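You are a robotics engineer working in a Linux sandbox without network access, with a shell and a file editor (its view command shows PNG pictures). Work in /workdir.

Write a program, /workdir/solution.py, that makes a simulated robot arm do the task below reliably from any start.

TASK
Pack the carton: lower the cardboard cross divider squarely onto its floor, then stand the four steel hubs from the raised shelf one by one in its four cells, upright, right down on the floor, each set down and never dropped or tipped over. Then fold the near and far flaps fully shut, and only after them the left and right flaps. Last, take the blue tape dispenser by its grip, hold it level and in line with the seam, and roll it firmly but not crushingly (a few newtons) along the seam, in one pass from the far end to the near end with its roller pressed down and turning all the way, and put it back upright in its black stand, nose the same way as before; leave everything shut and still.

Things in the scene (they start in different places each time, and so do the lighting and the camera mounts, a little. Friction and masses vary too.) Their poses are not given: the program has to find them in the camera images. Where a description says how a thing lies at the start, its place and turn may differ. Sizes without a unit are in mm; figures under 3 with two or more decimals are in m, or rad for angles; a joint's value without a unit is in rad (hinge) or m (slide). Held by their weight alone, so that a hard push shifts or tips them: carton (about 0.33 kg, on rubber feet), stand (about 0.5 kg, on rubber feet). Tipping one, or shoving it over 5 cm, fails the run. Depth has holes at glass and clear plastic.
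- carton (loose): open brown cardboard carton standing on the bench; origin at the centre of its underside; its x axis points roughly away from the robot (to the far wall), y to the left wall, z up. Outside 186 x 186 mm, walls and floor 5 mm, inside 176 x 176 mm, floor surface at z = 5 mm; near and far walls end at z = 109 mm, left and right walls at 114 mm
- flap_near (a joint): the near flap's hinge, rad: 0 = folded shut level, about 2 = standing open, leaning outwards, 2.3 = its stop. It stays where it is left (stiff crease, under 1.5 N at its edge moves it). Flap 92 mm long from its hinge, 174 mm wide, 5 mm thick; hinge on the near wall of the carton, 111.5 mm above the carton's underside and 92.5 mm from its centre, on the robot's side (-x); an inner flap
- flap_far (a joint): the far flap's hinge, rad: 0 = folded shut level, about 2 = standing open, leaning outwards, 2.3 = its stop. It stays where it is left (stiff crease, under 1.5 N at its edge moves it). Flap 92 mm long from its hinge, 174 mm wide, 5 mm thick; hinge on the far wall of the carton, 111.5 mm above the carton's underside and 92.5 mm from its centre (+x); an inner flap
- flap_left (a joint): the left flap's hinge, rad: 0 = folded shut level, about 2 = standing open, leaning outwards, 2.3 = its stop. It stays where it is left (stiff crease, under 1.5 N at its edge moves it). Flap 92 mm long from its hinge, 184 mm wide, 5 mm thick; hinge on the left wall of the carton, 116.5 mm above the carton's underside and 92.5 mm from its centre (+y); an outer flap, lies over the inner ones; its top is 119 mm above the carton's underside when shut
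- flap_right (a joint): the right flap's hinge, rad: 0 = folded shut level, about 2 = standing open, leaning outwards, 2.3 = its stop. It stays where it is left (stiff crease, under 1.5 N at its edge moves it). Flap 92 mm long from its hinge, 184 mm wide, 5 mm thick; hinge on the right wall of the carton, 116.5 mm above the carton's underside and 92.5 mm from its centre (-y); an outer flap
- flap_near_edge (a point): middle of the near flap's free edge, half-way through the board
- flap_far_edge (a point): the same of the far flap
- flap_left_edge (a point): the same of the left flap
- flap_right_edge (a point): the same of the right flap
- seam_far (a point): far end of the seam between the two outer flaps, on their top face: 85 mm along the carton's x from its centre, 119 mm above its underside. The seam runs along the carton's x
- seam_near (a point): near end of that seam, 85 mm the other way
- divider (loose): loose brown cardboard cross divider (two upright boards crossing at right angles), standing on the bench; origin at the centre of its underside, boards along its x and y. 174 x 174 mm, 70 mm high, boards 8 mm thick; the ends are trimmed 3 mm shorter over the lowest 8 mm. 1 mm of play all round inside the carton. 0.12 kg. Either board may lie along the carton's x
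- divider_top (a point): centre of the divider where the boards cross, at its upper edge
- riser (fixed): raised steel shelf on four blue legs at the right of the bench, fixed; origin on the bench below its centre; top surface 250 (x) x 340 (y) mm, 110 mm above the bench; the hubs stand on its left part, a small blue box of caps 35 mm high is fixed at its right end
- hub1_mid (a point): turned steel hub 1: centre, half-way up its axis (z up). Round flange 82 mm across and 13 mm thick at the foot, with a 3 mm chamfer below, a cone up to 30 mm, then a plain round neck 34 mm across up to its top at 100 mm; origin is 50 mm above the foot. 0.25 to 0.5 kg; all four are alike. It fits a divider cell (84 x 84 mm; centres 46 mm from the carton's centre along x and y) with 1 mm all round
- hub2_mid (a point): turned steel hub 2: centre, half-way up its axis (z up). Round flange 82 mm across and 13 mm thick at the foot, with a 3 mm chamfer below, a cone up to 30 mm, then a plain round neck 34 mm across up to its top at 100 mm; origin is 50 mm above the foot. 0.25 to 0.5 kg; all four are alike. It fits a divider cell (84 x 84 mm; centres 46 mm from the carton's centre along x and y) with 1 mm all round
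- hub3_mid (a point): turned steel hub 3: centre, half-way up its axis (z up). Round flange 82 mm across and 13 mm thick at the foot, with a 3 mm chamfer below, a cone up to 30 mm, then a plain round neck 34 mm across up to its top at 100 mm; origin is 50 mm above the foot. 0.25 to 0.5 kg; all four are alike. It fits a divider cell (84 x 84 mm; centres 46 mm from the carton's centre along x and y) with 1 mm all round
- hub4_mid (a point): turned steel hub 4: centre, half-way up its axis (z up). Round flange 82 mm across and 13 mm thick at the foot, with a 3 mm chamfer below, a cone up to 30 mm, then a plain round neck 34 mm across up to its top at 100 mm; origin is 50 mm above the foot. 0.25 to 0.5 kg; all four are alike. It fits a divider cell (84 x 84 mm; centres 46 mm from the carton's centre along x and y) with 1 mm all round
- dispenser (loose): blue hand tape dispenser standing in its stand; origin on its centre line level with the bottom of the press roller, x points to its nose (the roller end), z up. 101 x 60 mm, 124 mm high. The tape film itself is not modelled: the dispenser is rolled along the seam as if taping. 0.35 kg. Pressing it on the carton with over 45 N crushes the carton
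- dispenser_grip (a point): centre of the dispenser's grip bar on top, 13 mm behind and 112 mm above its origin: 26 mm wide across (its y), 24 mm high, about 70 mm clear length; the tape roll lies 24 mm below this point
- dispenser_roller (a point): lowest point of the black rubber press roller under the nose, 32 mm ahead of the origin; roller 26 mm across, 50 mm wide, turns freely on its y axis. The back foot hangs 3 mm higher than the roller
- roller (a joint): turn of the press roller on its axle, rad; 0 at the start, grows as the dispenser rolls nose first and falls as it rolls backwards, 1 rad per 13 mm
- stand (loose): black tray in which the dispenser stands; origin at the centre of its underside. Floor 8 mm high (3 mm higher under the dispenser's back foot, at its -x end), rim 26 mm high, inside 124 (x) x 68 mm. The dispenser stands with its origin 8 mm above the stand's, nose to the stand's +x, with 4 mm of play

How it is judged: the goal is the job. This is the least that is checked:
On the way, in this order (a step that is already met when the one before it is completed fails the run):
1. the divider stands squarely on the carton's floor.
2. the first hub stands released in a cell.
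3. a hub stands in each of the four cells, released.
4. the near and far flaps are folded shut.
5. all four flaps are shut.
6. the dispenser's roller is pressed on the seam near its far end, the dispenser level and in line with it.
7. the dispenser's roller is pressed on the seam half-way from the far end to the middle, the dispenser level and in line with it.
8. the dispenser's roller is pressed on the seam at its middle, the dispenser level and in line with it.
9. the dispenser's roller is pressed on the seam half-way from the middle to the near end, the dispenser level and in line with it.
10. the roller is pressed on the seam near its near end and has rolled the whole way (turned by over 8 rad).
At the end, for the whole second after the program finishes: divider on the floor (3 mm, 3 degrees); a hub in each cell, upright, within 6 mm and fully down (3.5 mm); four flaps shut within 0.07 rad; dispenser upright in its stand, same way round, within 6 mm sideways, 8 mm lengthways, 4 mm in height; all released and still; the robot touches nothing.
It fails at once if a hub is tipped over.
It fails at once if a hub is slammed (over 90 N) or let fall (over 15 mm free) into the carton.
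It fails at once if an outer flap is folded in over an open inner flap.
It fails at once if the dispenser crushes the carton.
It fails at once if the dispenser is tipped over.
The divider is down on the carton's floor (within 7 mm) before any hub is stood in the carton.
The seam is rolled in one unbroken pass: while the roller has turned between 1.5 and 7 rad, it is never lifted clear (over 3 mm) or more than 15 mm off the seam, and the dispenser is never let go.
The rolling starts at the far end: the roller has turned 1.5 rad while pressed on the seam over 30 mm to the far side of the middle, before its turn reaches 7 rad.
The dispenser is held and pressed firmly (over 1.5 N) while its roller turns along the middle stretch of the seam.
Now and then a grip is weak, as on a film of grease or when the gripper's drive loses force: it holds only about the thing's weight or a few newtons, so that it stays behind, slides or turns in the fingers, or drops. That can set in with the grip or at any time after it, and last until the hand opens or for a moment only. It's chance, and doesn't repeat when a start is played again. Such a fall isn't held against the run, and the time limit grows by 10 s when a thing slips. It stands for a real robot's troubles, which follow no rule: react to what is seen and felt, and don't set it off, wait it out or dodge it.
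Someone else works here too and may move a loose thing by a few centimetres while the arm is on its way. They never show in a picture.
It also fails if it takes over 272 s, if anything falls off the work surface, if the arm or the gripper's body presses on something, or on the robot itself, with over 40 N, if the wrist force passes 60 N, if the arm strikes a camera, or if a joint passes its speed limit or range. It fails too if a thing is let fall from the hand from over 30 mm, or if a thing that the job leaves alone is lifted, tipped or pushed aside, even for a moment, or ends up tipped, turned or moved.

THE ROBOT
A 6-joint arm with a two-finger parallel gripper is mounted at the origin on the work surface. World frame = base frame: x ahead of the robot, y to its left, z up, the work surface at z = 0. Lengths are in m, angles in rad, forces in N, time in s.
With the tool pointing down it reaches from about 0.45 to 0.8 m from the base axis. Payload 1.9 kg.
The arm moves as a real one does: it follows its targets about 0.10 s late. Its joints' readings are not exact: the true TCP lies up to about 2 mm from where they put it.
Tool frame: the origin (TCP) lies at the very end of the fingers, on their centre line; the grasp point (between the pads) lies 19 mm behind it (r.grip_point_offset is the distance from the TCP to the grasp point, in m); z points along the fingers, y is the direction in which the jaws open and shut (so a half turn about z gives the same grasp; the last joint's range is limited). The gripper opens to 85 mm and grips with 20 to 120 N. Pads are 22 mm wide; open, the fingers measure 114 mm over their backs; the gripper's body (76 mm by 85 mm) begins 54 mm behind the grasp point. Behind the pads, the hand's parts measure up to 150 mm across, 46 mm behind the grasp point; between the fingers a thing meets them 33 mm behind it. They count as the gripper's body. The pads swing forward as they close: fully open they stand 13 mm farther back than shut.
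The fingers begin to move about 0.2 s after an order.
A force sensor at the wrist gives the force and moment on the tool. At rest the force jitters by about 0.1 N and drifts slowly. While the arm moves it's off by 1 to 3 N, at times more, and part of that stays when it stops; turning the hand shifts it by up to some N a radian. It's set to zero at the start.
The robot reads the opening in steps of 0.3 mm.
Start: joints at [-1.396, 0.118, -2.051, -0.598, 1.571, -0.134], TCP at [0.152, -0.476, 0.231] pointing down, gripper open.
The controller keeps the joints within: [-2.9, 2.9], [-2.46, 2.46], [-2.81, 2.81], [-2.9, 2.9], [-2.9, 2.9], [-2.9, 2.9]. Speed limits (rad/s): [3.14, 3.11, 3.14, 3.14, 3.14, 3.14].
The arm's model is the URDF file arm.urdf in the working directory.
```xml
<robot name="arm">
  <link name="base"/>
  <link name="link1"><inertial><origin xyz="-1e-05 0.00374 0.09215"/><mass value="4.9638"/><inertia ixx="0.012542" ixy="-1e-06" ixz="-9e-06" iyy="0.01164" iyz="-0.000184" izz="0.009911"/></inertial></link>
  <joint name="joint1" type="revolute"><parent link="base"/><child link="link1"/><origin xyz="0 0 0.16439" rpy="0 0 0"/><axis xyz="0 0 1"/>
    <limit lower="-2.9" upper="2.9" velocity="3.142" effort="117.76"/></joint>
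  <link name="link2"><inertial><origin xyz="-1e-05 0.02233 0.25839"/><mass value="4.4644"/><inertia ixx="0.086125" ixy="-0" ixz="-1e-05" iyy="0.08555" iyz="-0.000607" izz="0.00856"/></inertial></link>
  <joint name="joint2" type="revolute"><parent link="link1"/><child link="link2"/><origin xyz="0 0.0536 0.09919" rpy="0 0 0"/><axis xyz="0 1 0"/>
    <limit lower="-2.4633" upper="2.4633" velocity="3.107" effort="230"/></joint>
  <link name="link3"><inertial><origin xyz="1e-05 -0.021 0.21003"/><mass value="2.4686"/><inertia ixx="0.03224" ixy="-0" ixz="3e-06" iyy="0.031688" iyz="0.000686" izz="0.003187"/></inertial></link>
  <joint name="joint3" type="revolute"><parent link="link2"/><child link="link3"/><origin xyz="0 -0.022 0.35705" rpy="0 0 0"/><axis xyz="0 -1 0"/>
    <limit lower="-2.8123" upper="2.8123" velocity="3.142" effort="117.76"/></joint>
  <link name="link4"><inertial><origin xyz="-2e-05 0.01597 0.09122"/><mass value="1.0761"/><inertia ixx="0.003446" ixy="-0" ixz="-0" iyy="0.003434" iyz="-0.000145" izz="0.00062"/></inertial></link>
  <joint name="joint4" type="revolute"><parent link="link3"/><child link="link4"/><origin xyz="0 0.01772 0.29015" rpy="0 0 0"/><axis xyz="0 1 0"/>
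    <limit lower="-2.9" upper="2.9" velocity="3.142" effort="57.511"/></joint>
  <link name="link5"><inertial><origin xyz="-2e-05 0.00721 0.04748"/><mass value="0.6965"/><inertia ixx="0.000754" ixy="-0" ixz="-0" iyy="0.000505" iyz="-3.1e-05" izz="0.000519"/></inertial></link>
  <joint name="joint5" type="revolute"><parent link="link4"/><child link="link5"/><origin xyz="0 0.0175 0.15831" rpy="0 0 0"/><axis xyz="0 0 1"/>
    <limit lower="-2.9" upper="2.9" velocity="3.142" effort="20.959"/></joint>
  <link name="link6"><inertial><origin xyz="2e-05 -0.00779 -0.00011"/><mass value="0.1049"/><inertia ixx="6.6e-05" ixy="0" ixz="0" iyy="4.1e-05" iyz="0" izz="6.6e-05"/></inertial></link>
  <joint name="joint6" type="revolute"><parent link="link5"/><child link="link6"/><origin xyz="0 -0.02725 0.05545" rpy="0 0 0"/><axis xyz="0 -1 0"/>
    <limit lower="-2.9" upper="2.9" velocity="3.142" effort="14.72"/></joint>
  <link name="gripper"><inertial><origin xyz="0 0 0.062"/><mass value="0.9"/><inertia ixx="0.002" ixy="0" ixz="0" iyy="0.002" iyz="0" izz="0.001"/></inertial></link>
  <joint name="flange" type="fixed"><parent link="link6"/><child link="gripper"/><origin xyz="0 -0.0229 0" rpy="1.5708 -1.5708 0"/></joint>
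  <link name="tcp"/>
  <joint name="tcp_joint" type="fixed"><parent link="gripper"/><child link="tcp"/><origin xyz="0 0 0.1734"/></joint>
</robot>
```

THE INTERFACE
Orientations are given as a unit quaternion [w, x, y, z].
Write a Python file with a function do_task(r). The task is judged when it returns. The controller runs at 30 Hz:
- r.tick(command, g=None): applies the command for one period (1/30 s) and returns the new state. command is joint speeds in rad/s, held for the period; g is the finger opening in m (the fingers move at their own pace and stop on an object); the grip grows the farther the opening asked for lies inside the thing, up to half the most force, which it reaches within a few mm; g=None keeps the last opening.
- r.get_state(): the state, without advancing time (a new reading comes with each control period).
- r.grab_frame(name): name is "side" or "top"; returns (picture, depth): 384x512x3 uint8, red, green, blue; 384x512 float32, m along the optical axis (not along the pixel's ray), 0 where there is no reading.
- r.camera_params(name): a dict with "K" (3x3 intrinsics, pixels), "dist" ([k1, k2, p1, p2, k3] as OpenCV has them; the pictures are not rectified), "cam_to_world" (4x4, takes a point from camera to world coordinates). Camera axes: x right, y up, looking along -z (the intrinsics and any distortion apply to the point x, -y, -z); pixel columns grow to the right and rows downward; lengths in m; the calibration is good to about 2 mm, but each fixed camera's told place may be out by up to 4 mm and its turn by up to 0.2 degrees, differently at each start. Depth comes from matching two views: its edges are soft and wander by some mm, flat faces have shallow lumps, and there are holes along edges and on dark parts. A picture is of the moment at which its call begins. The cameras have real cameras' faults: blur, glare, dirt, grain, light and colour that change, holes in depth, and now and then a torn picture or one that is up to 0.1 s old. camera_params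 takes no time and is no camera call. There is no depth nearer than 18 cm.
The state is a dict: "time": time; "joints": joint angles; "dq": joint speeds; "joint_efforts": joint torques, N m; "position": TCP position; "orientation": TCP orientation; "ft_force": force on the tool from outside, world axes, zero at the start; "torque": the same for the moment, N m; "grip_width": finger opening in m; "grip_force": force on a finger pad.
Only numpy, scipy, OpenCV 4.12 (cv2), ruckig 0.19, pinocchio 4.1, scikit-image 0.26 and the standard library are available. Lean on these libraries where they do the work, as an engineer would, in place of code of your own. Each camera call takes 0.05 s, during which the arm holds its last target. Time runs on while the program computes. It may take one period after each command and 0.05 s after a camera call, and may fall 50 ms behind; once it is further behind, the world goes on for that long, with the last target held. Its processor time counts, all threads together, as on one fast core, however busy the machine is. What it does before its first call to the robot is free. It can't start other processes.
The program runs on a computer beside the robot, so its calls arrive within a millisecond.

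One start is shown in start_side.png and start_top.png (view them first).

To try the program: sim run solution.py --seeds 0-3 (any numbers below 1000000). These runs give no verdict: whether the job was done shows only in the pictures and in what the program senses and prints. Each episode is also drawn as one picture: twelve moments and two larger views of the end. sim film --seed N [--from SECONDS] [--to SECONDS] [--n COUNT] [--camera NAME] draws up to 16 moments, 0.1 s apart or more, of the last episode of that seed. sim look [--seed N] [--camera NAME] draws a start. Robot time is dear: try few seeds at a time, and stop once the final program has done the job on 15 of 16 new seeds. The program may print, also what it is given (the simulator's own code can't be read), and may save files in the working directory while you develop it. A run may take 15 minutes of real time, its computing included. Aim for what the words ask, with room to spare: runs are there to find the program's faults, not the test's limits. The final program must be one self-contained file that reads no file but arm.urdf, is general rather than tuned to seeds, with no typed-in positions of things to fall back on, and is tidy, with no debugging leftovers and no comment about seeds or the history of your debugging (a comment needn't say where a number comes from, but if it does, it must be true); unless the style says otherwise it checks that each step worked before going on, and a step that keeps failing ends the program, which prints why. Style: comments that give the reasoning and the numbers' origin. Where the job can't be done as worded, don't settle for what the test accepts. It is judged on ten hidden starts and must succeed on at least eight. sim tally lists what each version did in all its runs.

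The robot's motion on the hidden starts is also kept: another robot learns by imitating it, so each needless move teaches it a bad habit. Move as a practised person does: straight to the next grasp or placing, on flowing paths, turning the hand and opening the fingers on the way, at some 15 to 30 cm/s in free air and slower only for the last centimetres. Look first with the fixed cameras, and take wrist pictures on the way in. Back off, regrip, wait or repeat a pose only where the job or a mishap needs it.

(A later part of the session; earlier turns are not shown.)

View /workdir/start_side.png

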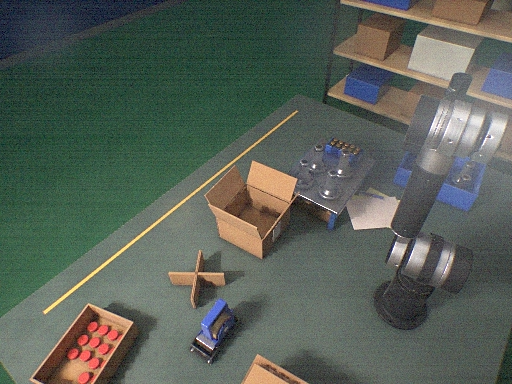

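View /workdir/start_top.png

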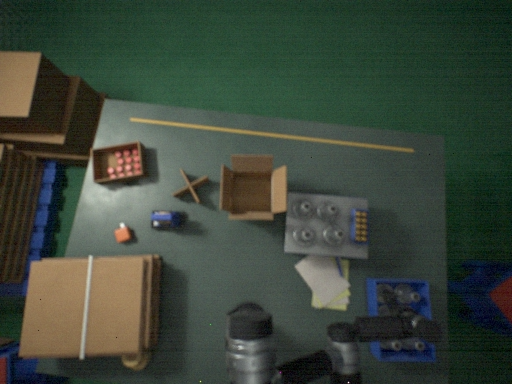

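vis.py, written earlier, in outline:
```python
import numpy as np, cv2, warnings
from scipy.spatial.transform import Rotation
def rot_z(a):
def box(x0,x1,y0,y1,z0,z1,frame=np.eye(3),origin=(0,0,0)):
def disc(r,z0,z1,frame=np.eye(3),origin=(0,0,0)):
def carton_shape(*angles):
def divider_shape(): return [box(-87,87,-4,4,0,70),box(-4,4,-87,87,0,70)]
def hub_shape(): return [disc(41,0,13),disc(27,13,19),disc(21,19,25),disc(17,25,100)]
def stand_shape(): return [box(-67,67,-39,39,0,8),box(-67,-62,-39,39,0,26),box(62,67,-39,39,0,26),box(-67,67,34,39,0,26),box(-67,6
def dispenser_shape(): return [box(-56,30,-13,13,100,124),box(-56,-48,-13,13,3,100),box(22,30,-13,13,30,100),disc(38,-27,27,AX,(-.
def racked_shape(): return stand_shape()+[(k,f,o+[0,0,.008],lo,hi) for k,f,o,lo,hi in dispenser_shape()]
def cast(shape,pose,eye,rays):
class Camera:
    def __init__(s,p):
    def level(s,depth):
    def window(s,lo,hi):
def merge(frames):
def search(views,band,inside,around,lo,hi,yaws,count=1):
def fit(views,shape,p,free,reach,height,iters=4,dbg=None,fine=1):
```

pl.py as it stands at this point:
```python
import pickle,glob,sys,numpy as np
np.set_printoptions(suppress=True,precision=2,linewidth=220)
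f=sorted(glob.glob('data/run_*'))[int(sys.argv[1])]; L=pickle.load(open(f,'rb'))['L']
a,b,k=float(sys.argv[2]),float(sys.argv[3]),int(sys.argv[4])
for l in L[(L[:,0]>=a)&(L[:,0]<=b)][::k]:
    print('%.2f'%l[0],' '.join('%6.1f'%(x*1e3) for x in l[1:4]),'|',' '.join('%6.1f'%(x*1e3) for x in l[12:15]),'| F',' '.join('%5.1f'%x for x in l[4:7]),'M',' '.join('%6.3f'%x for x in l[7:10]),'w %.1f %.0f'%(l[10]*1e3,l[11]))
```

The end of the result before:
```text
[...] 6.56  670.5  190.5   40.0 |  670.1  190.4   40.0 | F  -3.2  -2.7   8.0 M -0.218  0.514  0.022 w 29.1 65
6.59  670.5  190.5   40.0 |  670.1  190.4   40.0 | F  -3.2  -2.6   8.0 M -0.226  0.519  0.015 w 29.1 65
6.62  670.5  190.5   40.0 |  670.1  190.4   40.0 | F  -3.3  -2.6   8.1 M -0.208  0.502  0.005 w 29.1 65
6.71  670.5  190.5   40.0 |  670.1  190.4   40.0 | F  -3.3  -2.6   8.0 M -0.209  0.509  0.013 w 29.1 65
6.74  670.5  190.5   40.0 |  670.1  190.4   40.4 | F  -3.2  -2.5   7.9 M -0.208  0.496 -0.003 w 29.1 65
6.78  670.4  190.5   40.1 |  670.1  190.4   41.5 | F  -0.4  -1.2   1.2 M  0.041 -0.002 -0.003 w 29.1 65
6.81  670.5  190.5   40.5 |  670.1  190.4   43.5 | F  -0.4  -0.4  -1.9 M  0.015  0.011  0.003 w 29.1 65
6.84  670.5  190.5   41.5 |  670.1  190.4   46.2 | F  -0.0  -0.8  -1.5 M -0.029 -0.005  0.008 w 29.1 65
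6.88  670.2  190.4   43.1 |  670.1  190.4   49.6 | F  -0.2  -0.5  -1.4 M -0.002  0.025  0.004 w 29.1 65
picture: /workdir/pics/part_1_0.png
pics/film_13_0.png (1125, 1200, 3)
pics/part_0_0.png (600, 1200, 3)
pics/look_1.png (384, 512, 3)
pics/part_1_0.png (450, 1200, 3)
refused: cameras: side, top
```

```bash
cd /workdir; cat > v5.py <<'E'
from vis import *
import pickle,glob
np.seterr(all='ignore')
R=pickle.load(open(sorted(glob.glob('data/run_*'))[0],'rb')); L=R['L']
c=Camera(R['C']['side']); c.level(merge([f[2][1] for f in R['F'][:3]]))
out=[]
for t,n,(im,D) in R['F'][6:]:
    l=L[np.argmin(abs(L[:,0]-t))]; p=l[1:4]
    w=c.window(p-[.1,.1,.05],p+[.1,.1,.33])
    P=(c.eye+c.rays*(D*c.scale)[...,None])[w].reshape(-1,3)-p
    P=P[(np.hypot(P[:,0],P[:,1])<.09)]
    img=np.full((500,400,3),255,np.uint8)
    for z in range(0,330,20): cv2.line(img,(0,490-int(z*1.5)),(400,490-int(z*1.5)),(200,200,200)); cv2.putText(img,str(z),(365,490-int(z*1.5)),0,.4,(0,0,0))
    for x in range(0,90,10): cv2.line(img,(x*4,0),(x*4,500),(200,200,200))
    for q in P: cv2.circle(img,(int(np.hypot(q[0],q[1])*4000),490-int(q[2]*1500)),1,(0,0,255),-1)
    out.append(np.vstack([cv2.resize(im[w][...,::-1],(400,500),interpolation=cv2.INTER_CUBIC),img]))
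cv2.imwrite('o.png',np.hstack(out))
E
python3 v5.py
```

View /workdir/o.png

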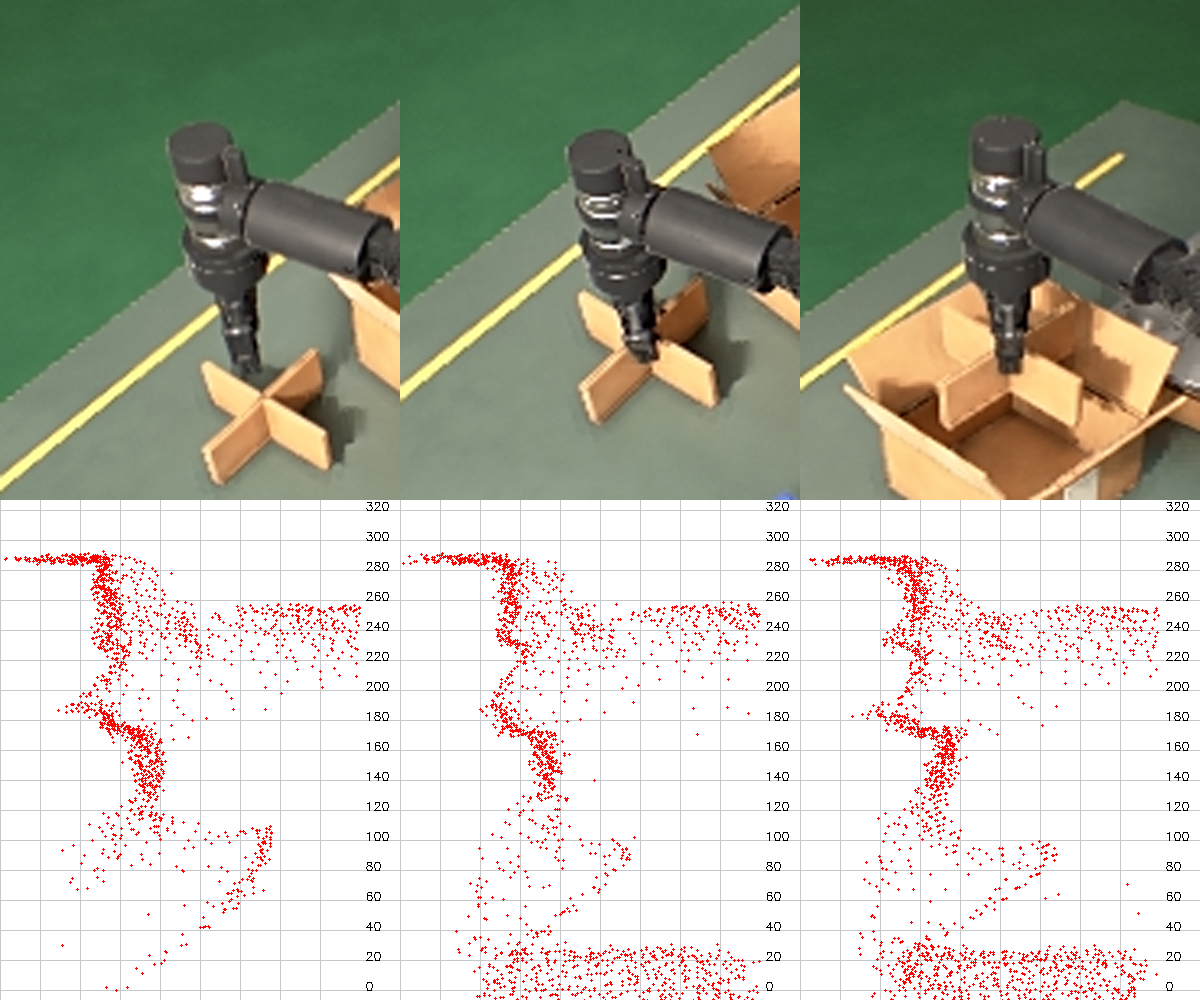

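```bash
cd /workdir; cat > solution.py <<'E'
"""Pack a carton: divider in, four hubs in, flaps shut, seam rolled, dispenser back.

Things are found by drawing their known shapes into the two depth images and
moving the drawings until they match.  That is good to a millimetre or two; the
rest of the 1 mm fits is done by feel, with the wrist's force sensor.

Lengths are in m, except in the shapes and outlines, which are in mm as in the
task.  A pose is (x, y, z, yaw, pitch), the pitch being about the turned y axis.
"""
from dataclasses import dataclass
from typing import Callable

import cv2
import numpy as np
import pinocchio as pin
from scipy.interpolate import CubicHermiteSpline

MM = 1e-3
DT = 1 / 30
X, Y, Z, YAW, PITCH = range(5)


class Failure(Exception):
    """A step keeps failing, so the job cannot go on."""


def rotation(yaw, pitch=0.0):
    return pin.rpy.rpyToMatrix(0.0, float(pitch), float(yaw))


def nearest_turn(angle, wanted, period):
    """The one of angle + k * period that is nearest to `wanted`."""
    return wanted + (angle - wanted + period / 2) % period - period / 2


def beside(pose, x=0.0, y=0.0, z=0.0, turn=0.0):
    """The pose at (x, y, z) in the frame of `pose`, turned further about the vertical."""
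    place = pose[:3] + rotation(pose[YAW], pose[PITCH]) @ [x, y, z]
    return np.r_[place, pose[YAW] + turn, pose[PITCH]]


def at_height(pose, z):
    return np.r_[pose[:Z], z, pose[YAW:]]


# ---------------------------------------------------------------- the things

def box(x0, x1, y0, y1, z0, z1, axes=np.eye(3), origin=(0, 0, 0), is_round=False):
    """A solid: a box or, if round, the cylinder about its z axis that fills it."""
    return (is_round, axes, np.array(origin) * MM,
            np.array([x0, y0, z0]) * MM, np.array([x1, y1, z1]) * MM)


def cylinder(radius, z0, z1, axes=np.eye(3), origin=(0, 0, 0)):
    return box(-radius, radius, -radius, radius, z0, z1, axes, origin, True)


# In folding order: bearing of the hinge from the carton's centre, its height, flap width (mm).
FLAPS = {"near": (np.pi, 111.5, 174), "far": (0.0, 111.5, 174),
         "right": (-np.pi / 2, 116.5, 184), "left": (np.pi / 2, 116.5, 184)}


def carton_solids(*flap_angles):
    solids = [box(-93, 93, -93, 93, 0, 5),
              box(-93, -88, -93, 93, 0, 109), box(88, 93, -93, 93, 0, 109),
              box(-93, 93, -93, -88, 0, 114), box(-93, 93, 88, 93, 0, 114)]
    for (bearing, height, width), angle in zip(FLAPS.values(), flap_angles):
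        solids.append(box(-92, 0, -width / 2, width / 2, -2.5, 2.5, rotation(bearing, angle),
                          rotation(bearing) @ [92.5, 0, height]))
    return solids


DIVIDER_SOLIDS = [box(-87, 87, -4, 4, 0, 70), box(-4, 4, -87, 87, 0, 70)]
HUB_SOLIDS = [cylinder(41, 0, 13), cylinder(27, 13, 19), cylinder(21, 19, 25),
              cylinder(17, 25, 100)]
# The rim's thickness, the posts, the tape roll and the wrist were measured in the depth images.
STAND_SOLIDS = [box(-67, 67, -39, 39, 0, 8),
                box(-67, -62, -39, 39, 0, 26), box(62, 67, -39, 39, 0, 26),
                box(-67, 67, -39, -34, 0, 26), box(-67, 67, 34, 39, 0, 26)]
DISPENSER_SOLIDS = [box(-56, 30, -13, 13, 100, 124), box(-56, -48, -13, 13, 3, 100),
                    box(22, 30, -13, 13, 30, 100), box(-56, 45, -30, 30, 3, 42),
                    cylinder(38, -27, 27, pin.rpy.rpyToMatrix(np.pi / 2, 0, 0), (-13, 0, 50))]
RACKED_SOLIDS = STAND_SOLIDS + [(is_round, axes, origin + [0, 0, 8 * MM], low, high)
                                for is_round, axes, origin, low, high in DISPENSER_SOLIDS]
WRIST_SOLIDS = [cylinder(37.5, 125, 173), cylinder(28.5, 173, 288)]


@dataclass
class Kind:
    """What a kind of thing looks like."""
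    name: str
    solids: Callable          # its solids, given any joint angles that follow the pose
    radius: float             # half the width of a box that holds it
    height: float
    # For searching: a horizontal slice through it, as a band of heights and the
    # signed distance from the slice's outline, given |x| and |y| in mm.
    band: tuple = None
    outline: Callable = None
    period: float = 0.0       # the turn after which the slice looks the same; 0 if round
    outline_x: float = 0.0    # the slice's centre, along the thing's x


CARTON = Kind("carton", carton_solids, 0.15, 0.205, (0.04, 0.10),
              lambda x, y: abs(np.maximum(x, y) - 90) - 5, np.pi / 2)
DIVIDER = Kind("divider", lambda: DIVIDER_SOLIDS, 0.095, 0.07, (0.025, 0.075),
               lambda x, y: np.maximum(np.minimum(x, y) - 5, np.maximum(x, y) - 85), np.pi / 2)
HUB = Kind("hub", lambda: HUB_SOLIDS, 0.045, 0.10, (0.06, 0.11),
           lambda x, y: np.hypot(x, y) - 18)
RACKED = Kind("dispenser in its stand", lambda: RACKED_SOLIDS, 0.075, 0.135, (0.112, 0.145),
              lambda x, y: np.maximum(x - 42, y - 13), np.pi, -0.013)
STAND = Kind("stand", lambda: STAND_SOLIDS, 0.08, 0.03, (0.012, 0.035),
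             lambda x, y: abs(np.maximum(x - 64, y - 36)) - 5, np.pi)
DISPENSER = Kind("dispenser", lambda: DISPENSER_SOLIDS, 0.07, 0.125)
WRIST = Kind("wrist", lambda: WRIST_SOLIDS, 0.04, 0.29)

SHELF_TOP = 0.110
CARTON_FLOOR = 0.005
CARTON_TOP = 0.119
STAND_FLOOR = 0.008
CELL = 0.046                  # cell centres from the carton's, along x and y
ROLLER_X = 0.032
REACH = np.array([[0.25, -0.62], [0.85, 0.62]])     # the part of the bench worth searching


# -------------------------------------------------------------------- seeing

def ray_depths(solids, pose, eye, rays):
    """Depth at which each of the 3 x n rays first meets a solid; inf if it meets none."""
    depth = np.full(rays.shape[1], np.inf, np.float32)
    turn = rotation(pose[YAW], pose[PITCH])
    for is_round, axes, origin, low, high in solids:
        to_solid = (turn @ axes).T
        o = (to_solid @ (eye - pose[:3] - turn @ origin)).astype(np.float32)
        d = to_solid.astype(np.float32) @ rays
        a, b = ((side.astype(np.float32) - o)[:, None] / d for side in (low, high))
        enter, leave = np.minimum(a, b), np.maximum(a, b)
        if is_round:
            slope = d[0] ** 2 + d[1] ** 2
            middle = -(o[0] * d[0] + o[1] * d[1]) / slope
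            half = np.sqrt(float(high[0]) ** 2 * slope - (o[0] * d[1] - o[1] * d[0]) ** 2) / slope
            enter[:2], leave[:2] = middle - half, middle + half
        enter, leave = enter.max(0), leave.min(0)
        depth = np.where((enter < leave) & (enter < depth), enter, depth)
    return depth


class Camera:
    def __init__(self, robot, name):
        params = robot.camera_params(name)
        self.robot, self.name, self.K = robot, name, params["K"]
        self.eye = params["cam_to_world"][:3, 3].copy()
        self.axes = params["cam_to_world"][:3, :3] @ np.diag([1.0, -1.0, -1.0])
        pixels = np.dstack(np.meshgrid(np.arange(512.0), np.arange(384.0)))
        xy = cv2.undistortPoints(pixels.reshape(-1, 1, 2), self.K, params["dist"])
        rays = np.dstack([xy.reshape(384, 512, 2), np.ones((384, 512))])
        self.rays = (rays @ self.axes.T).astype(np.float32)
        self.scale = 1.0
        self.depth = None

    def look(self, frames=1):
        """Take a depth image, NaN in its holes; a median of three outvotes a torn one."""
        images = [self.robot.grab_frame(self.name)[1] for _ in range(frames)]
        depth = np.median(images, axis=0) if frames > 1 else images[0]
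        self.depth = np.where(depth > 0, depth * np.float32(self.scale), np.nan)

    def level(self):
        """Correct the told pose and the depth scale so that the bench comes out at z = 0."""
        points = self.points(REACH[0] - 0.1, REACH[1], (-0.02, 0.02))[::5]
        terms = np.c_[points[:, :2] - self.eye[:2], np.ones(len(points))]
        on_bench = np.ones(len(points), bool)
        for _ in range(5):
            plane = np.linalg.lstsq(terms[on_bench], points[on_bench, 2], rcond=None)[0]
            error = points[:, 2] - terms @ plane
            on_bench = abs(error) < 2.5 * error[on_bench].std()
        tilt = pin.exp3(np.array([-plane[1], plane[0], 0.0]))
        self.axes = tilt @ self.axes
        self.rays = self.rays @ tilt.T.astype(np.float32)
        # A plane cannot tell a wrong camera height from a wrong scale: blame each for half.
        self.eye[2] -= plane[2] / 2
        self.scale = self.eye[2] / (self.eye[2] - plane[2] / 2)
        self.depth *= self.scale

    def window(self, low, high):
        """The part of the image that shows the box between two corners."""
        corners = np.array(np.meshgrid(*zip(low, high))).reshape(3, -1).T
        pixels = (corners - self.eye) @ self.axes @ self.K.T
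        pixels = (pixels[:, :2] / pixels[:, 2:]).astype(int)
        (u0, v0), (u1, v1) = np.maximum(pixels.min(0) - 2, 0), pixels.max(0) + 4
        return slice(v0, v1), slice(u0, u1)

    def points(self, low, high, band):
        """The seen points between two corners (x, y) and within a band of heights."""
        low, high = np.r_[low, band[0]], np.r_[high, band[1]]
        window = self.window(low, high)
        points = (self.eye + self.rays[window] * self.depth[window][..., None]).reshape(-1, 3)
        return points[((points > low) & (points < high)).all(1)]


def search(cameras, kind, region, ground=0.0, yaw=0.0, count=1):
    """Rough poses, best first, of things standing at height `ground` in a region.

    Seen from above, the points in the thing's slice should fill its outline and
    leave a belt around that empty.  Of like turns the nearest to `yaw` is given.
    """
    cell, margin = 4 * MM, 32
    low, high = region[0] - margin * cell, region[1] + margin * cell
    points = np.vstack([c.points(low, high, np.add(kind.band, ground)) for c in cameras])
    size = np.ceil((high - low) / cell).astype(int)
    seen = np.histogram2d(*points[:, :2].T, size, np.c_[low, low + size * cell])[0]
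    seen = np.minimum(2 * cv2.GaussianBlur(seen.astype(np.float32), (0, 0), 0.8), 1)
    grid = np.mgrid[-margin:margin + 1, -margin:margin + 1] * cell / MM
    yaws = yaw + np.linspace(-kind.period / 2, kind.period / 2, 25 if kind.period else 1)
    scores = []
    for turn in yaws:
        distance = kind.outline(*abs(np.tensordot(rotation(-turn)[:2, :2], grid, 1)))
        inside, belt = distance < 0, (distance > 9) & (distance < 25)
        template = inside / inside.sum() - 1.5 * belt / belt.sum()
        scores.append(cv2.matchTemplate(seen, template.astype(np.float32), cv2.TM_CCORR))
    scores, poses = np.array(scores), []
    for _ in range(count):
        k, i, j = np.unravel_index(scores.argmax(), scores.shape)
        centre = region[0] + (np.array([i, j]) + 0.5) * cell
        poses.append(beside(np.r_[centre, ground, yaws[k], 0], -kind.outline_x))
        scores[:, max(i - 14, 0):i + 15, max(j - 14, 0):j + 15] = -np.inf
    return poses


class Patch:
    """The part of one depth image around a thing, and drawings to compare with it."""

    def __init__(self, camera, kind, pose, ground):
        window = camera.window(pose[:3] - [kind.radius, kind.radius, 0],
                               pose[:3] + [kind.radius, kind.radius, kind.height])
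        self.kind, self.eye, self.depth = kind, camera.eye, camera.depth[window]
        # Small things need four rays a pixel for their drawing to move smoothly.
        fine = 2 if self.depth.size < 4000 else 1
        rays = cv2.resize(camera.rays[window], None, fx=fine, fy=fine)
        self.size = rays.shape[:2]
        self.rays = np.ascontiguousarray(rays.reshape(-1, 3).T)
        self.ground = np.float32(ground - self.eye[2]) / self.rays[2]

    def draw(self, pose):
        """The depth to expect, blurred by a pixel as the cameras', and the thing's mask."""
        depth = ray_depths(self.kind.solids(*pose[5:]), pose, self.eye, self.rays)
        layers = np.dstack([np.minimum(depth, self.ground).reshape(self.size),
                            np.isfinite(depth).reshape(self.size)])
        depth, cover = cv2.split(cv2.resize(layers, self.depth.shape[::-1],
                                            interpolation=cv2.INTER_AREA))
        return cv2.GaussianBlur(depth, (0, 0), 1.0), cover > 0.5


def fit(cameras, kind, pose, free, ground=None, rounds=2):
    """Refine the `free` entries of a pose by robust Gauss-Newton steps.

    Also gives the match: the share of the thing's unhidden pixels that agree.
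    """
    pose, free = np.array(pose, float), list(free)
    patches = [Patch(c, kind, pose, pose[Z] if ground is None else ground) for c in cameras]
    steps = np.diag(np.r_[[2 * MM] * 3, [2 * MM / kind.radius] * 2, [0.03] * 4][:len(pose)])[free]
    for n in range(2 * rounds):
        if n % 2 == 0:
            slopes = [np.dstack([(p.draw(pose + s)[0] - p.draw(pose - s)[0]) / 2 for s in steps])
                      for p in patches]
        rows, errors, agree, unhidden, total = [], [], 0, 0, 0
        for patch, slope in zip(patches, slopes):
            drawn, mask = patch.draw(pose)
            # Depth is noisy by some 4 mm, and its edges wander by most of a pixel.
            edge = sum(cv2.Sobel(drawn, -1, *d, scale=1 / 8) ** 2 for d in ((1, 0), (0, 1)))
            sigma = np.sqrt((4 * MM) ** 2 + 0.5 * cv2.blur(edge, (3, 3)))
            error = (patch.depth - drawn) / sigma
            used = np.isfinite(error) & (cv2.dilate(np.uint8(mask), np.ones((5, 5))) > 0)
            weight = 1 / (1 + (error[used] / 2.5) ** 2)
            rows.append(slope[used] * (weight / sigma[used])[:, None])
            errors.append(error[used] * weight)
            agree += np.sum(abs(error[mask]) < 2)
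            unhidden += np.sum((patch.depth - drawn)[mask] > -0.03)
            total += mask.sum()
        move = np.linalg.lstsq(np.vstack(rows), np.concatenate(errors), rcond=None)[0]
        pose += np.clip(move, -4, 4) @ steps
    return pose, agree / max(unhidden, 0.3 * total, 1)


# -------------------------------------------------------------------- moving

FAST, CARRY, SLOW = 0.30, 0.25, 0.10      # m/s: empty hand, full hand, near things
ACCELERATION = 0.7                        # m/s^2, gentle on what is held
PATH_SCALE = np.array([1, 1, 1, 0.14, 0.14])    # m of path that a rad of turn counts as
SENSOR_TO_TCP = 0.1734                    # moments are about the flange (see the URDF)


class Arm:
    """Moves the TCP along smooth paths; at zero pitch the fingers point down."""

    def __init__(self, robot):
        self.robot = robot
        self.model = pin.buildModelFromUrdf("arm.urdf")
        self.data = self.model.createData()
        self.tcp = self.model.getFrameId("tcp")
        self.state = robot.get_state()
        self.joints = np.array(self.state["joints"])
        pin.framesForwardKinematics(self.model, self.data, self.joints)
        start = self.data.oMf[self.tcp]
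        self.target = np.r_[start.translation, np.arctan2(*start.rotation[1::-1, 0]), 0]
        self.speed = 0.0
        self.opening = None
        # With the fingers down, joint 6 = joint 1 - yaw + this constant.
        self.wrist_zero = self.joints[5] - self.joints[0] + self.target[YAW]

    @property
    def place(self):
        return np.array(self.state["position"])

    @property
    def wrench(self):
        return np.r_[self.state["ft_force"], self.state["torque"]]

    def solve(self, pose):
        """Joint angles for a pose, by Newton steps from the present ones."""
        turn = rotation(pose[YAW], pose[PITCH]) @ np.diag([1.0, -1.0, -1.0])
        joints = self.joints
        for _ in range(20):
            jacobian = pin.computeFrameJacobian(self.model, self.data, joints, self.tcp,
                                                pin.LOCAL_WORLD_ALIGNED)
            now = pin.updateFramePlacement(self.model, self.data, self.tcp)
            error = np.r_[pose[:3] - now.translation, pin.log3(turn @ now.rotation.T)]
            if abs(error).max() < 1e-6:
                return joints
            joints = joints + np.linalg.solve(jacobian, error)
        raise Failure(f"the arm cannot reach {np.round(pose[:3], 3)}")

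    def turned(self, pose, period, then=0.0):
        """The pose with the like yaw that needs least turning and keeps joint 6 in range.

        `then` is a further turn of joint 6 for which room must be left.
        """
        middle = np.arctan2(pose[Y], pose[X]) + self.wrist_zero
        yaws = nearest_turn(pose[YAW], self.target[YAW], period) + period * np.array([0, -1, 1])
        strain = np.maximum(abs(middle - yaws), abs(middle - yaws + then)) > 2.6
        return np.r_[pose[:3], yaws[np.argmin(abs(yaws - self.target[YAW]) + 10 * strain)], 0]

    def step(self, pose):
        joints = self.solve(pose)
        self.state = self.robot.tick((joints - self.joints) / DT, self.opening)
        self.speed = np.linalg.norm(pose[:3] - self.target[:3]) / DT
        self.joints, self.target = joints, np.array(pose)

    def hold(self, seconds):
        for _ in range(round(seconds / DT)):
            self.step(self.target)

    def path(self, legs, end_speed=0.0):
        """One pose per period along legs of (end pose, speed, rounding of the next corner)."""
        def towards(a, b, length, share):
            return a + (b - a) * min(share, length / (np.linalg.norm((b - a) * PATH_SCALE) + 1e-9))

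        poses, limits = [self.target[None]], [[self.speed]]
        for (end, speed, rounding), following in zip(legs, [*legs[1:], None]):
            start = poses[-1][-1]
            before = towards(end, start, rounding, 1.0) if following else end
            n = int(np.linalg.norm((before - start) * PATH_SCALE) / MM) + 2
            poses.append(np.linspace(start, before, n + 1)[1:])
            limits.append(np.full(n, speed))
            if following:
                after = towards(end, following[0], rounding, 0.9 if following is legs[-1] else 0.5)
                t = np.linspace(0, 1, int(2 * rounding / MM) + 3)[1:, None]
                poses.append((1 - t) ** 2 * before + 2 * t * (1 - t) * end + t ** 2 * after)
                limits.append(speed + (following[1] - speed) * t[:, 0])
        poses, limits = np.vstack(poses), np.concatenate(limits)
        distinct = np.r_[True, np.linalg.norm(np.diff(poses, axis=0), axis=1) > 1e-7]
        poses, limits = poses[distinct], limits[distinct]
        if len(poses) < 3:
            return poses[-1:]
        chords = np.diff(poses * PATH_SCALE, axis=0)
        lengths = np.linalg.norm(chords, axis=1)
        bend = np.linalg.norm(np.diff(chords / lengths[:, None], axis=0), axis=1) / lengths[1:]
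        limits[1:-1] = np.minimum(limits[1:-1], np.sqrt(ACCELERATION / (bend + 1e-6)))
        limits[-1] = end_speed
        # The square of the speed may change by 2 a s over a distance s, forwards and backwards.
        along = np.r_[0, np.cumsum(lengths)]
        gain = 2 * ACCELERATION * along
        square = np.minimum.accumulate(limits ** 2 - gain) + gain
        square = np.minimum.accumulate((square + gain)[::-1])[::-1] - gain
        speeds = np.sqrt(np.maximum(square, 0))
        times = np.r_[0, np.cumsum(2 * lengths / (speeds[1:] + speeds[:-1]))]
        ticks = np.linspace(0, times[-1], int(np.ceil(times[-1] / DT)) + 1)[1:]
        covered = CubicHermiteSpline(times, along, speeds)(ticks)
        return np.array([np.interp(covered, along, column) for column in poses.T]).T

    def move(self, legs, end_speed=0.0, stop=None):
        """Follow a path; give False if `stop()` cut it short."""
        for pose in self.path(legs, end_speed):
            self.step(pose)
            if stop and stop():
                return False
        self.speed = end_speed
        return True

    def halt(self):
        """Stop where the arm is now, not at the target that runs 0.1 s ahead of it."""
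        self.step(np.r_[self.place, self.target[YAW:]])
        self.speed = 0.0

    def push_guard(self, limit):
        """A stop condition: the force has changed by more than `limit` from now."""
        start = self.wrench[:3]
        return lambda: np.linalg.norm(self.wrench[:3] - start) > limit

#JOB
E
cat > job.py <<'E'

# ------------------------------------------------------------------- the job

TRIES = 4
GOOD_MATCH = 0.75
OVER_ALL = 0.235              # clear of the open flaps (0.21) and the shelved hubs (0.21)


@dataclass
class Thing:
    kind: Kind
    pose: np.ndarray          # as the cameras see it


@dataclass
class Hold:
    kind: Kind
    x: float
    z: float
    width: float
    opening: float


DIVIDER_HOLD = Hold(DIVIDER, 0.021, 0.044, 0.008, 0.035)
HUB_HOLD = Hold(HUB, 0.0, 0.060, 0.034, 0.056)
DISPENSER_HOLD = Hold(DISPENSER, -0.013, 0.095, 0.026, 0.055)


class Packer:
    def __init__(self, robot):
        self.arm = Arm(robot)
        self.side, self.top = self.cameras = Camera(robot, "side"), Camera(robot, "top")
        self.offsets = []
        self.survey()

    def find(self, kind, region=REACH, ground=0.0, yaw=0.0, count=1, extra=()):
        things = []
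        for rough in search(self.cameras, kind, region, ground, yaw, count):
            free = [X, Y] + [YAW] * bool(kind.period) + list(range(5, 5 + len(extra)))
            pose, match = fit(self.cameras, kind, np.r_[rough, extra], free)
            print('find', kind.name, pose, match)
            things.append(Thing(kind, pose))
        return things

    def survey(self):
        for camera in self.cameras:
            camera.look(3)
            camera.level()
        self.carton, = self.find(CARTON, extra=[2.0] * 4)
        self.divider, = self.find(DIVIDER)
        self.hubs = self.find(HUB, ground=SHELF_TOP, count=4)
        self.stand, = self.find(RACKED, yaw=np.pi / 2)
        things = [self.carton, self.divider, self.stand, *self.hubs]
        seen = np.array([[fit([c], t.kind, t.pose, [X, Y])[0][:2] for t in things]
                         for c in self.cameras])
        shifts = (seen.mean(0) - seen).mean(1)
        for camera, shift in zip(self.cameras, shifts):
            camera.eye[:2] += shift
        for thing, place in zip(things, seen.mean(0)):
            thing.pose[:2] = place

    @property
    def offset(self):
        return np.r_[np.mean(self.offsets, axis=0) if self.offsets else [0, 0], 0, 0, 0]

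    def sight_wrist(self):
        for c in self.cameras: c.look()
        place = self.arm.place
        pose, match = fit(self.cameras, WRIST, np.r_[place, 0, 0] - self.offset, [X, Y, Z], ground=0.0)
        print('wrist', (place - pose[:3])*1e3, match, [(place-fit([c], WRIST, pose, [X, Y, Z], ground=0.0)[0][:3])*1e3 for c in self.cameras])
        self.offsets.append(place[:2] - pose[:2])

    def moved(self, thing):
        free = [X, Y] + [YAW] * bool(thing.kind.period)
        pose, match = fit([self.side], thing.kind, thing.pose, free, rounds=1)
        shift = np.linalg.norm((pose - thing.pose)[:5] * [1, 1, 0, 0.05, 0])
        print('  check', thing.kind.name, (pose - thing.pose)[[0, 1, 3]] * [1e3, 1e3, 57], round(match, 2))
        if match > GOOD_MATCH and shift < 3.5 * MM:
            return False
        self.arm.hold(0.1)
        for c in self.cameras: c.look(1)
        old = thing.pose
        rough, = search(self.cameras, thing.kind, old[:2] + [[-0.06], [0.06]], old[Z], old[YAW])
        thing.pose, match = fit(self.cameras, thing.kind, np.r_[rough, old[5:]], free)
        print('  MOVED', thing.kind.name, (thing.pose - old)[[0, 1, 3]] * [1e3, 1e3, 57], round(match, 2))
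        return True

    def go_over(self, goal, height, speed, end_speed):
        arm = self.arm
        legs = [(at_height(goal, height), speed, 0.06), (goal, speed, 0)]
        if arm.target[Z] < height - 0.02:
            legs.insert(0, (at_height(arm.target, height), speed, 0.04))
        arm.move(legs, end_speed)

    def pick(self, thing, hold, grasp, height):
        arm = self.arm
        for _ in range(TRIES):
            arm.opening = hold.opening
            goal = grasp() + self.offset
            above = hold.kind.height - hold.z + 0.02
            self.go_over(beside(goal, z=above), max(height, goal[Z] + above + .02), FAST, 0.06)
            self.side.look()
            if self.moved(thing):
                goal = grasp() + self.offset
                arm.move([(beside(goal, z=above), SLOW, 0.01), (goal, SLOW, 0)])
            else:
                arm.move([(goal, SLOW, 0)])
            arm.opening = 0.0
            arm.hold(0.2)
            self.sight_wrist()
            arm.hold(0.2)
            print('gripped', hold.kind.name, arm.state['grip_width'], arm.state['grip_force'])
            return goal

    def in_hand(self, hold, sign=1):
        arm = self.arm
        expect = beside(np.r_[arm.place, arm.target[YAW] + (np.pi if sign < 0 else 0), 0], -hold.x, 0, -hold.z) - self.offset
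        pose, match = fit([self.side], hold.kind, expect, [X, Y, Z, PITCH], ground=0.0)
        print('  in hand', hold.kind.name, rotation(-expect[YAW]) @ (pose - expect)[:3] * 1e3, pose[PITCH] * 57, round(match, 2), arm.state['grip_width'], arm.state['grip_force'])

    def lower(self, floor, lips, foot, radius):
        arm = self.arm
        rest, crawl_to, bumps = arm.wrench, np.inf, 0
        speed = arm.speed
        while bumps < 14:
            load = arm.wrench - rest
            force = load[:3]
            moment = load[3:] - np.cross(foot - [0, 0, SENSOR_TO_TCP], force)
            z = arm.place[Z]
            if force[Z] > 3.0:
                if z < floor + 3 * MM:
                    arm.halt()
                    print('  down', (z - floor) * 1e3, force, 'bumps', bumps)
                    return True
                away = force[:2] + np.array([moment[Y], -moment[X]]) / radius
                print('  bump', (z - floor) * 1e3, force, moment, away)
                pose = at_height(arm.target, z + 0.3 * MM)
                for _ in range(4):
                    pose[:2] += away / np.linalg.norm(away) * 0.3 * MM
                    arm.step(pose)
                arm.hold(DT)
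                bumps, crawl_to, speed = bumps + 1, z - 2 * MM, 0
                continue
            if np.linalg.norm(force) < 1.5:
                rest = rest + 0.1 * load
            gap = min([max(arm.target[Z] - hi, lo - arm.target[Z], 0) for lo, hi in lips]
                      + [max(arm.target[Z] - floor - 2 * MM, 0)])
            wanted = 0.012 if z > crawl_to else min(0.015 + 6 * gap, 0.08)
            speed = min(wanted, speed + 0.3 * DT)
            side = np.linalg.norm(force[:2])
            give = force[:2] / side * min(max(side - 1.5, 0) * 0.06, 0.3) * MM
            arm.step(arm.target + np.r_[give, -speed * DT, 0, 0])
            if z < floor - 6 * MM:
                print('  no floor')
                return True
        raise Failure('stuck')

    def release(self, opening):
        self.arm.opening = opening
        self.arm.hold(0.2)
        self.sight_wrist()

    def place_divider(self):
        arm, hold = self.arm, DIVIDER_HOLD
        def grasp():
            return beside(arm.turned(self.divider.pose, np.pi / 2), hold.x, 0, hold.z)
        offset = self.offset
        took = self.pick(self.divider, hold, grasp, OVER_ALL + .02)
        x = (rotation(-took[YAW]) @ (took - self.divider.pose - self.offset)[:3])[X]
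        print('x', x)
        def goal():
            return beside(arm.turned(self.carton.pose[:5], np.pi / 2), x, 0, hold.z + CARTON_FLOOR) + self.offset
        self.go_over(beside(goal(), z=0.16), OVER_ALL + hold.z, CARRY, 0.03)
        self.side.look()
        self.in_hand(hold)
        self.moved(self.carton)
        g = goal()
        arm.move([(beside(g, z=0.125), SLOW, 0)], 0.05)
        self.lower(g[Z], [(g[Z] + .095, g[Z] + .103)], np.array([*(rotation(g[YAW]) @ [-x, 0, 0])[:2], -hold.z + .008]), 0.085)
        print('  ended off', (arm.target - g)[:2] * 1e3)
        self.release(0.03)

    def place_hub(self, hub, sx, sy):
        arm, hold = self.arm, HUB_HOLD
        def goal():
            return arm.turned(beside(self.carton.pose, sx * CELL, sy * CELL, hold.z + CARTON_FLOOR, sx * sy * np.pi / 4), np.pi) + self.offset
        yaw = goal()[YAW]
        self.pick(hub, hold, lambda: np.r_[hub.pose[:2], hub.pose[Z] + hold.z, yaw, 0], OVER_ALL + .01)
        inward = np.r_[rotation(self.carton.pose[YAW]) @ [-sx, -sy, 0], 0, 0] * 3 * MM
        self.go_over(beside(goal(), z=0.19) + inward, OVER_ALL + hold.z, CARRY, 0.03)
        self.side.look()
        self.in_hand(hold)
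        self.moved(self.carton)
        g = goal()
        arm.move([(beside(g, z=0.10) + inward, 0.15, 0.005), (beside(g, z=0.08), 0.06, 0)], 0.04)
        self.lower(g[Z], [(g[Z] + .066, g[Z] + .070)], np.array([0, 0, -hold.z]), 0.04)
        print('  ended off', (arm.target - g)[:2] * 1e3)
        self.release(0.048)

    def fold(self, index):
        arm = self.arm
        bearing, height, _ = list(FLAPS.values())[index]
        c = self.carton.pose
        yaw = arm.turned(c[:5], np.pi / 2)[YAW]
        def at(u, z):
            return np.r_[beside(np.r_[c[:3], c[YAW] + bearing, 0], 0.0925 + u, 0, height * MM + z)[:3], yaw, 0] + self.offset
        half, lever = 0.010, 0.068
        out = -0.092 * np.cos(c[5 + index]) + half + 0.016
        legs = []
        if arm.target[Z] < 0.21:
            legs.append((at_height(arm.target, OVER_ALL), FAST, 0.04))
        legs += [(at_height(at(out, 0), OVER_ALL), FAST, 0.025), (at(out, lever), 0.15, 0.012)]
        for a in np.radians([90, 70, 50, 30, 15, 6]):
            legs.append((at(-lever * np.cos(a) + 0.0025 * np.sin(a) + half, lever * np.sin(a) + 0.0025 * np.cos(a)), 0.12, 0.008))
        for k, pose in enumerate(arm.path(legs, 0.02)):
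            arm.step(pose)
            if arm.target[Z] > .2: arm.opening = 0.0
        guard = arm.push_guard(5)
        hit = not arm.move([(at(-lever + half, -0.003), 0.015, 0)], stop=guard)
        print('flap', index, hit, (arm.place[Z] - height * MM - .0025) * 1e3, arm.wrench[:3])
        arm.halt()

    def tape(self):
        arm, hold = self.arm, DISPENSER_HOLD
        s, c = self.stand, self.carton
        turn = nearest_turn(c.pose[YAW] + np.pi - s.pose[YAW], 0, 2 * np.pi)
        def grasp():
            return arm.turned(beside(s.pose, hold.x, 0, STAND_FLOOR + hold.z), np.pi, -turn)
        took = self.pick(s, hold, grasp, 0.17)
        sign = np.sign(np.cos(took[YAW] - s.pose[YAW]))
        def seam(x, z=0.0):
            return np.r_[beside(c.pose, x + ROLLER_X - hold.x, 0, CARTON_TOP + hold.z + z)[:3], nearest_turn(c.pose[YAW], took[YAW] + turn, np.pi), 0] + self.offset
        self.go_over(seam(0.082, 0.012), CARTON_TOP + hold.z + 0.04, CARRY, 0.02)
        self.side.look()
        self.in_hand(hold, sign)
        self.moved(c)
        rest = arm.wrench[Z]
        arm.move([(seam(0.082, -0.006), 0.012, 0)], stop=lambda: arm.wrench[Z] - rest > 2)
        print('touch', (arm.place - seam(0.082)[:3]) * 1e3)
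        arm.halt()
        z = arm.target[Z]
        F = []
        for pose in arm.path([(at_height(seam(-0.082), z), 0.06, 0)]):
            F.append(arm.wrench[Z] - rest)
            z += np.clip((F[-1] - 6) * 0.02, -0.2, 0.3) * MM
            arm.step(at_height(pose, z))
        print('press', np.round(F, 1))
        self.go_over(beside(took, z=0.045), CARTON_TOP + hold.z + 0.04, CARRY, 0.03)
        self.side.look()
        self.in_hand(hold, sign)
        self.moved(Thing(STAND, s.pose))
        arm.move([(beside(took, z=0.025), SLOW, 0)], 0.04)
        self.lower(took[Z], [(took[Z] + .012, took[Z] + .018)], np.array([0, 0, -hold.z]), 0.04)
        self.release(0.055)
        arm.hold(.2)
        arm.move([(beside(arm.target, z=0.08), 0.2, 0)])

    def run(self):
        self.place_divider()
        self.hubs.sort(key=lambda h: -h.pose[Y])
        for hub, cell in zip(self.hubs, ((1, 1), (-1, 1), (1, -1), (-1, -1))):
            self.place_hub(hub, *cell)
        for i in range(4):
            self.fold(i)
        self.carton.pose[5:] = 0
        self.tape()


def do_task(r):
    cv2.setNumThreads(1)
    np.set_printoptions(suppress=True, precision=2, linewidth=200)
    with np.errstate(all="ignore"):
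        try:
            Packer(r).run()
        except Failure as failure:
            print(f"Stopped: {failure}.")
E
mv solution.py base.py; cat base.py job.py log.py > dev.py; time sim run dev.py --seeds 0
```

```text
seed 0: stopped at 0.68 s: the program stopped with an error, or used up its computing time (0.68 s, 0.35 s of it while the program computed)
  peaks (forces smoothed over 0.04 s; joint_speed as a share of its limit): {'wrist_N': 0.02, 'joint_speed': 0.0}
  printed:
    Traceback (most recent call last):
      File "/workdir/dev.py", line 706, in do_task
        try: _task(R)
             ~~~~~^^^
      File "/workdir/dev.py", line 682, in do_task
        Packer(r).run()
        ~~~~~~~~~~~~~^^
      File "/workdir/dev.py", line 667, in run
        self.place_divider()
        ~~~~~~~~~~~~~~~~~~^^
      File "/workdir/dev.py", line 576, in place_divider
        took = self.pick(self.divider, hold, grasp, OVER_ALL + .02)
      File "/workdir/dev.py", line 509, in pick
        self.go_over(beside(goal, z=above), max(height, goal[Z] + above + .02), FAST, 0.06)
        ~~~~~~~~~~~~^^^^^^^^^^^^^^^^^^^^^^^^^^^^^^^^^^^^^^^^^^^^^^^^^^^^^^^^^^^^^^^^^^^^^^^
      File "/workdir/dev.py", line 501, in go_over
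        arm.move(legs, end_speed)
        ~~~~~~~~^^^^^^^^^^^^^^^^^
      File "/workdir/dev.py", line 392, in move
        self.step(pose)
        ~~~~~~~~~^^^^^^
      File "/workdir/dev.py", line 343, in step
        self.state = self.robot.tick((joints - self.joints) / DT, self.opening)
                     ~~~~~~~~~~~~~~~^^^^^^^^^^^^^^^^^^^^^^^^^^^^^^^^^^^^^^^^^^^
      File "/workdir/dev.py", line 690, in tick
        st=s.r.tick(c,g); a=_ARM[0].at if _ARM else np.zeros(4)
                            ^^^^^^^^^^
    AttributeError: 'Arm' object has no attribute 'at'
    0.0 find carton [ 0.56 -0.03  0.   -0.14  0.    2.1   2.13  2.02  1.96] 1.0138147202228929
    0.0 find divider [0.67 0.19 0.   0.03 0.  ] 0.9933993399339934
    0.0 find hub [ 0.41 -0.26  0.11  0.    0.  ] 1.00278940027894
    0.0 find hub [ 0.54 -0.26  0.11  0.    0.  ] 0.9763912310286678
    0.0 find hub [ 0.42 -0.38  0.11  0.    0.  ] 0.9857142857142858
    0.0 find hub [ 0.53 -0.39  0.11  0.    0.  ] 0.9875389408099688
    0.0 find dispenser in its stand [0.41 0.33 0.   1.42 0.  ] 0.9719042663891779
seed 0 drawn, picture: /workdir/pics/film_14_0.png
1 run

real	0m4.757s
user	0m0.023s
sys	0m0.009s
```

```bash
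cd /workdir; sed -i 's/_ARM\[0\].at if/_ARM[0].target[:4] if/' log.py; cat base.py job.py log.py > dev.py; time sim run dev.py --seeds 0
```

```text
seed 0: ran (9.88 s, 0.25 s of it while the program computed)
  peaks (forces smoothed over 0.04 s; joint_speed as a share of its limit): {'wrist_N': 3.06, 'joint_speed': 0.28}
  printed:
    0.0 find carton [ 0.56 -0.03  0.   -0.14  0.    2.1   2.13  2.02  1.96] 1.0140387515953126
    0.0 find divider [0.67 0.19 0.   0.03 0.  ] 0.9915110356536503
    0.0 find hub [ 0.42 -0.38  0.11  0.    0.  ] 0.9797191887675507
    0.0 find hub [ 0.41 -0.26  0.11  0.    0.  ] 1.0042075736325387
    0.0 find hub [ 0.54 -0.26  0.11  0.    0.  ] 0.9725557461406518
    0.0 find hub [ 0.53 -0.39  0.11  0.    0.  ] 0.9782945736434109
    0.0 find dispenser in its stand [0.41 0.33 0.   1.41 0.  ] 0.9688149688149689
    4.4   check divider [-0.84  0.48  0.57] 1.0
    5.2 wrist [0.32 0.01 0.75] 1.0565302144249513 [array([-0.19,  0.11,  0.92]), array([ 2.76, -0.41,  0.58])]
    5.5 gripped divider 0.006724999999999999 59.15850341320038
    5.5 x 0.02100617816051558
    8.1   in hand divider [-2.95  0.13 -0.01] 1.3284677803516387 1.08 0.006724999999999999 58.80458950996399
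    8.1   check carton [-0.62  0.85 -0.18] 0.98
    8.6 Stopped: the arm cannot reach [ nan  nan 0.17].
seed 0 drawn, picture: /workdir/pics/film_15_0.png
1 run

real	0m13.898s
user	0m0.027s
sys	0m0.004s
```

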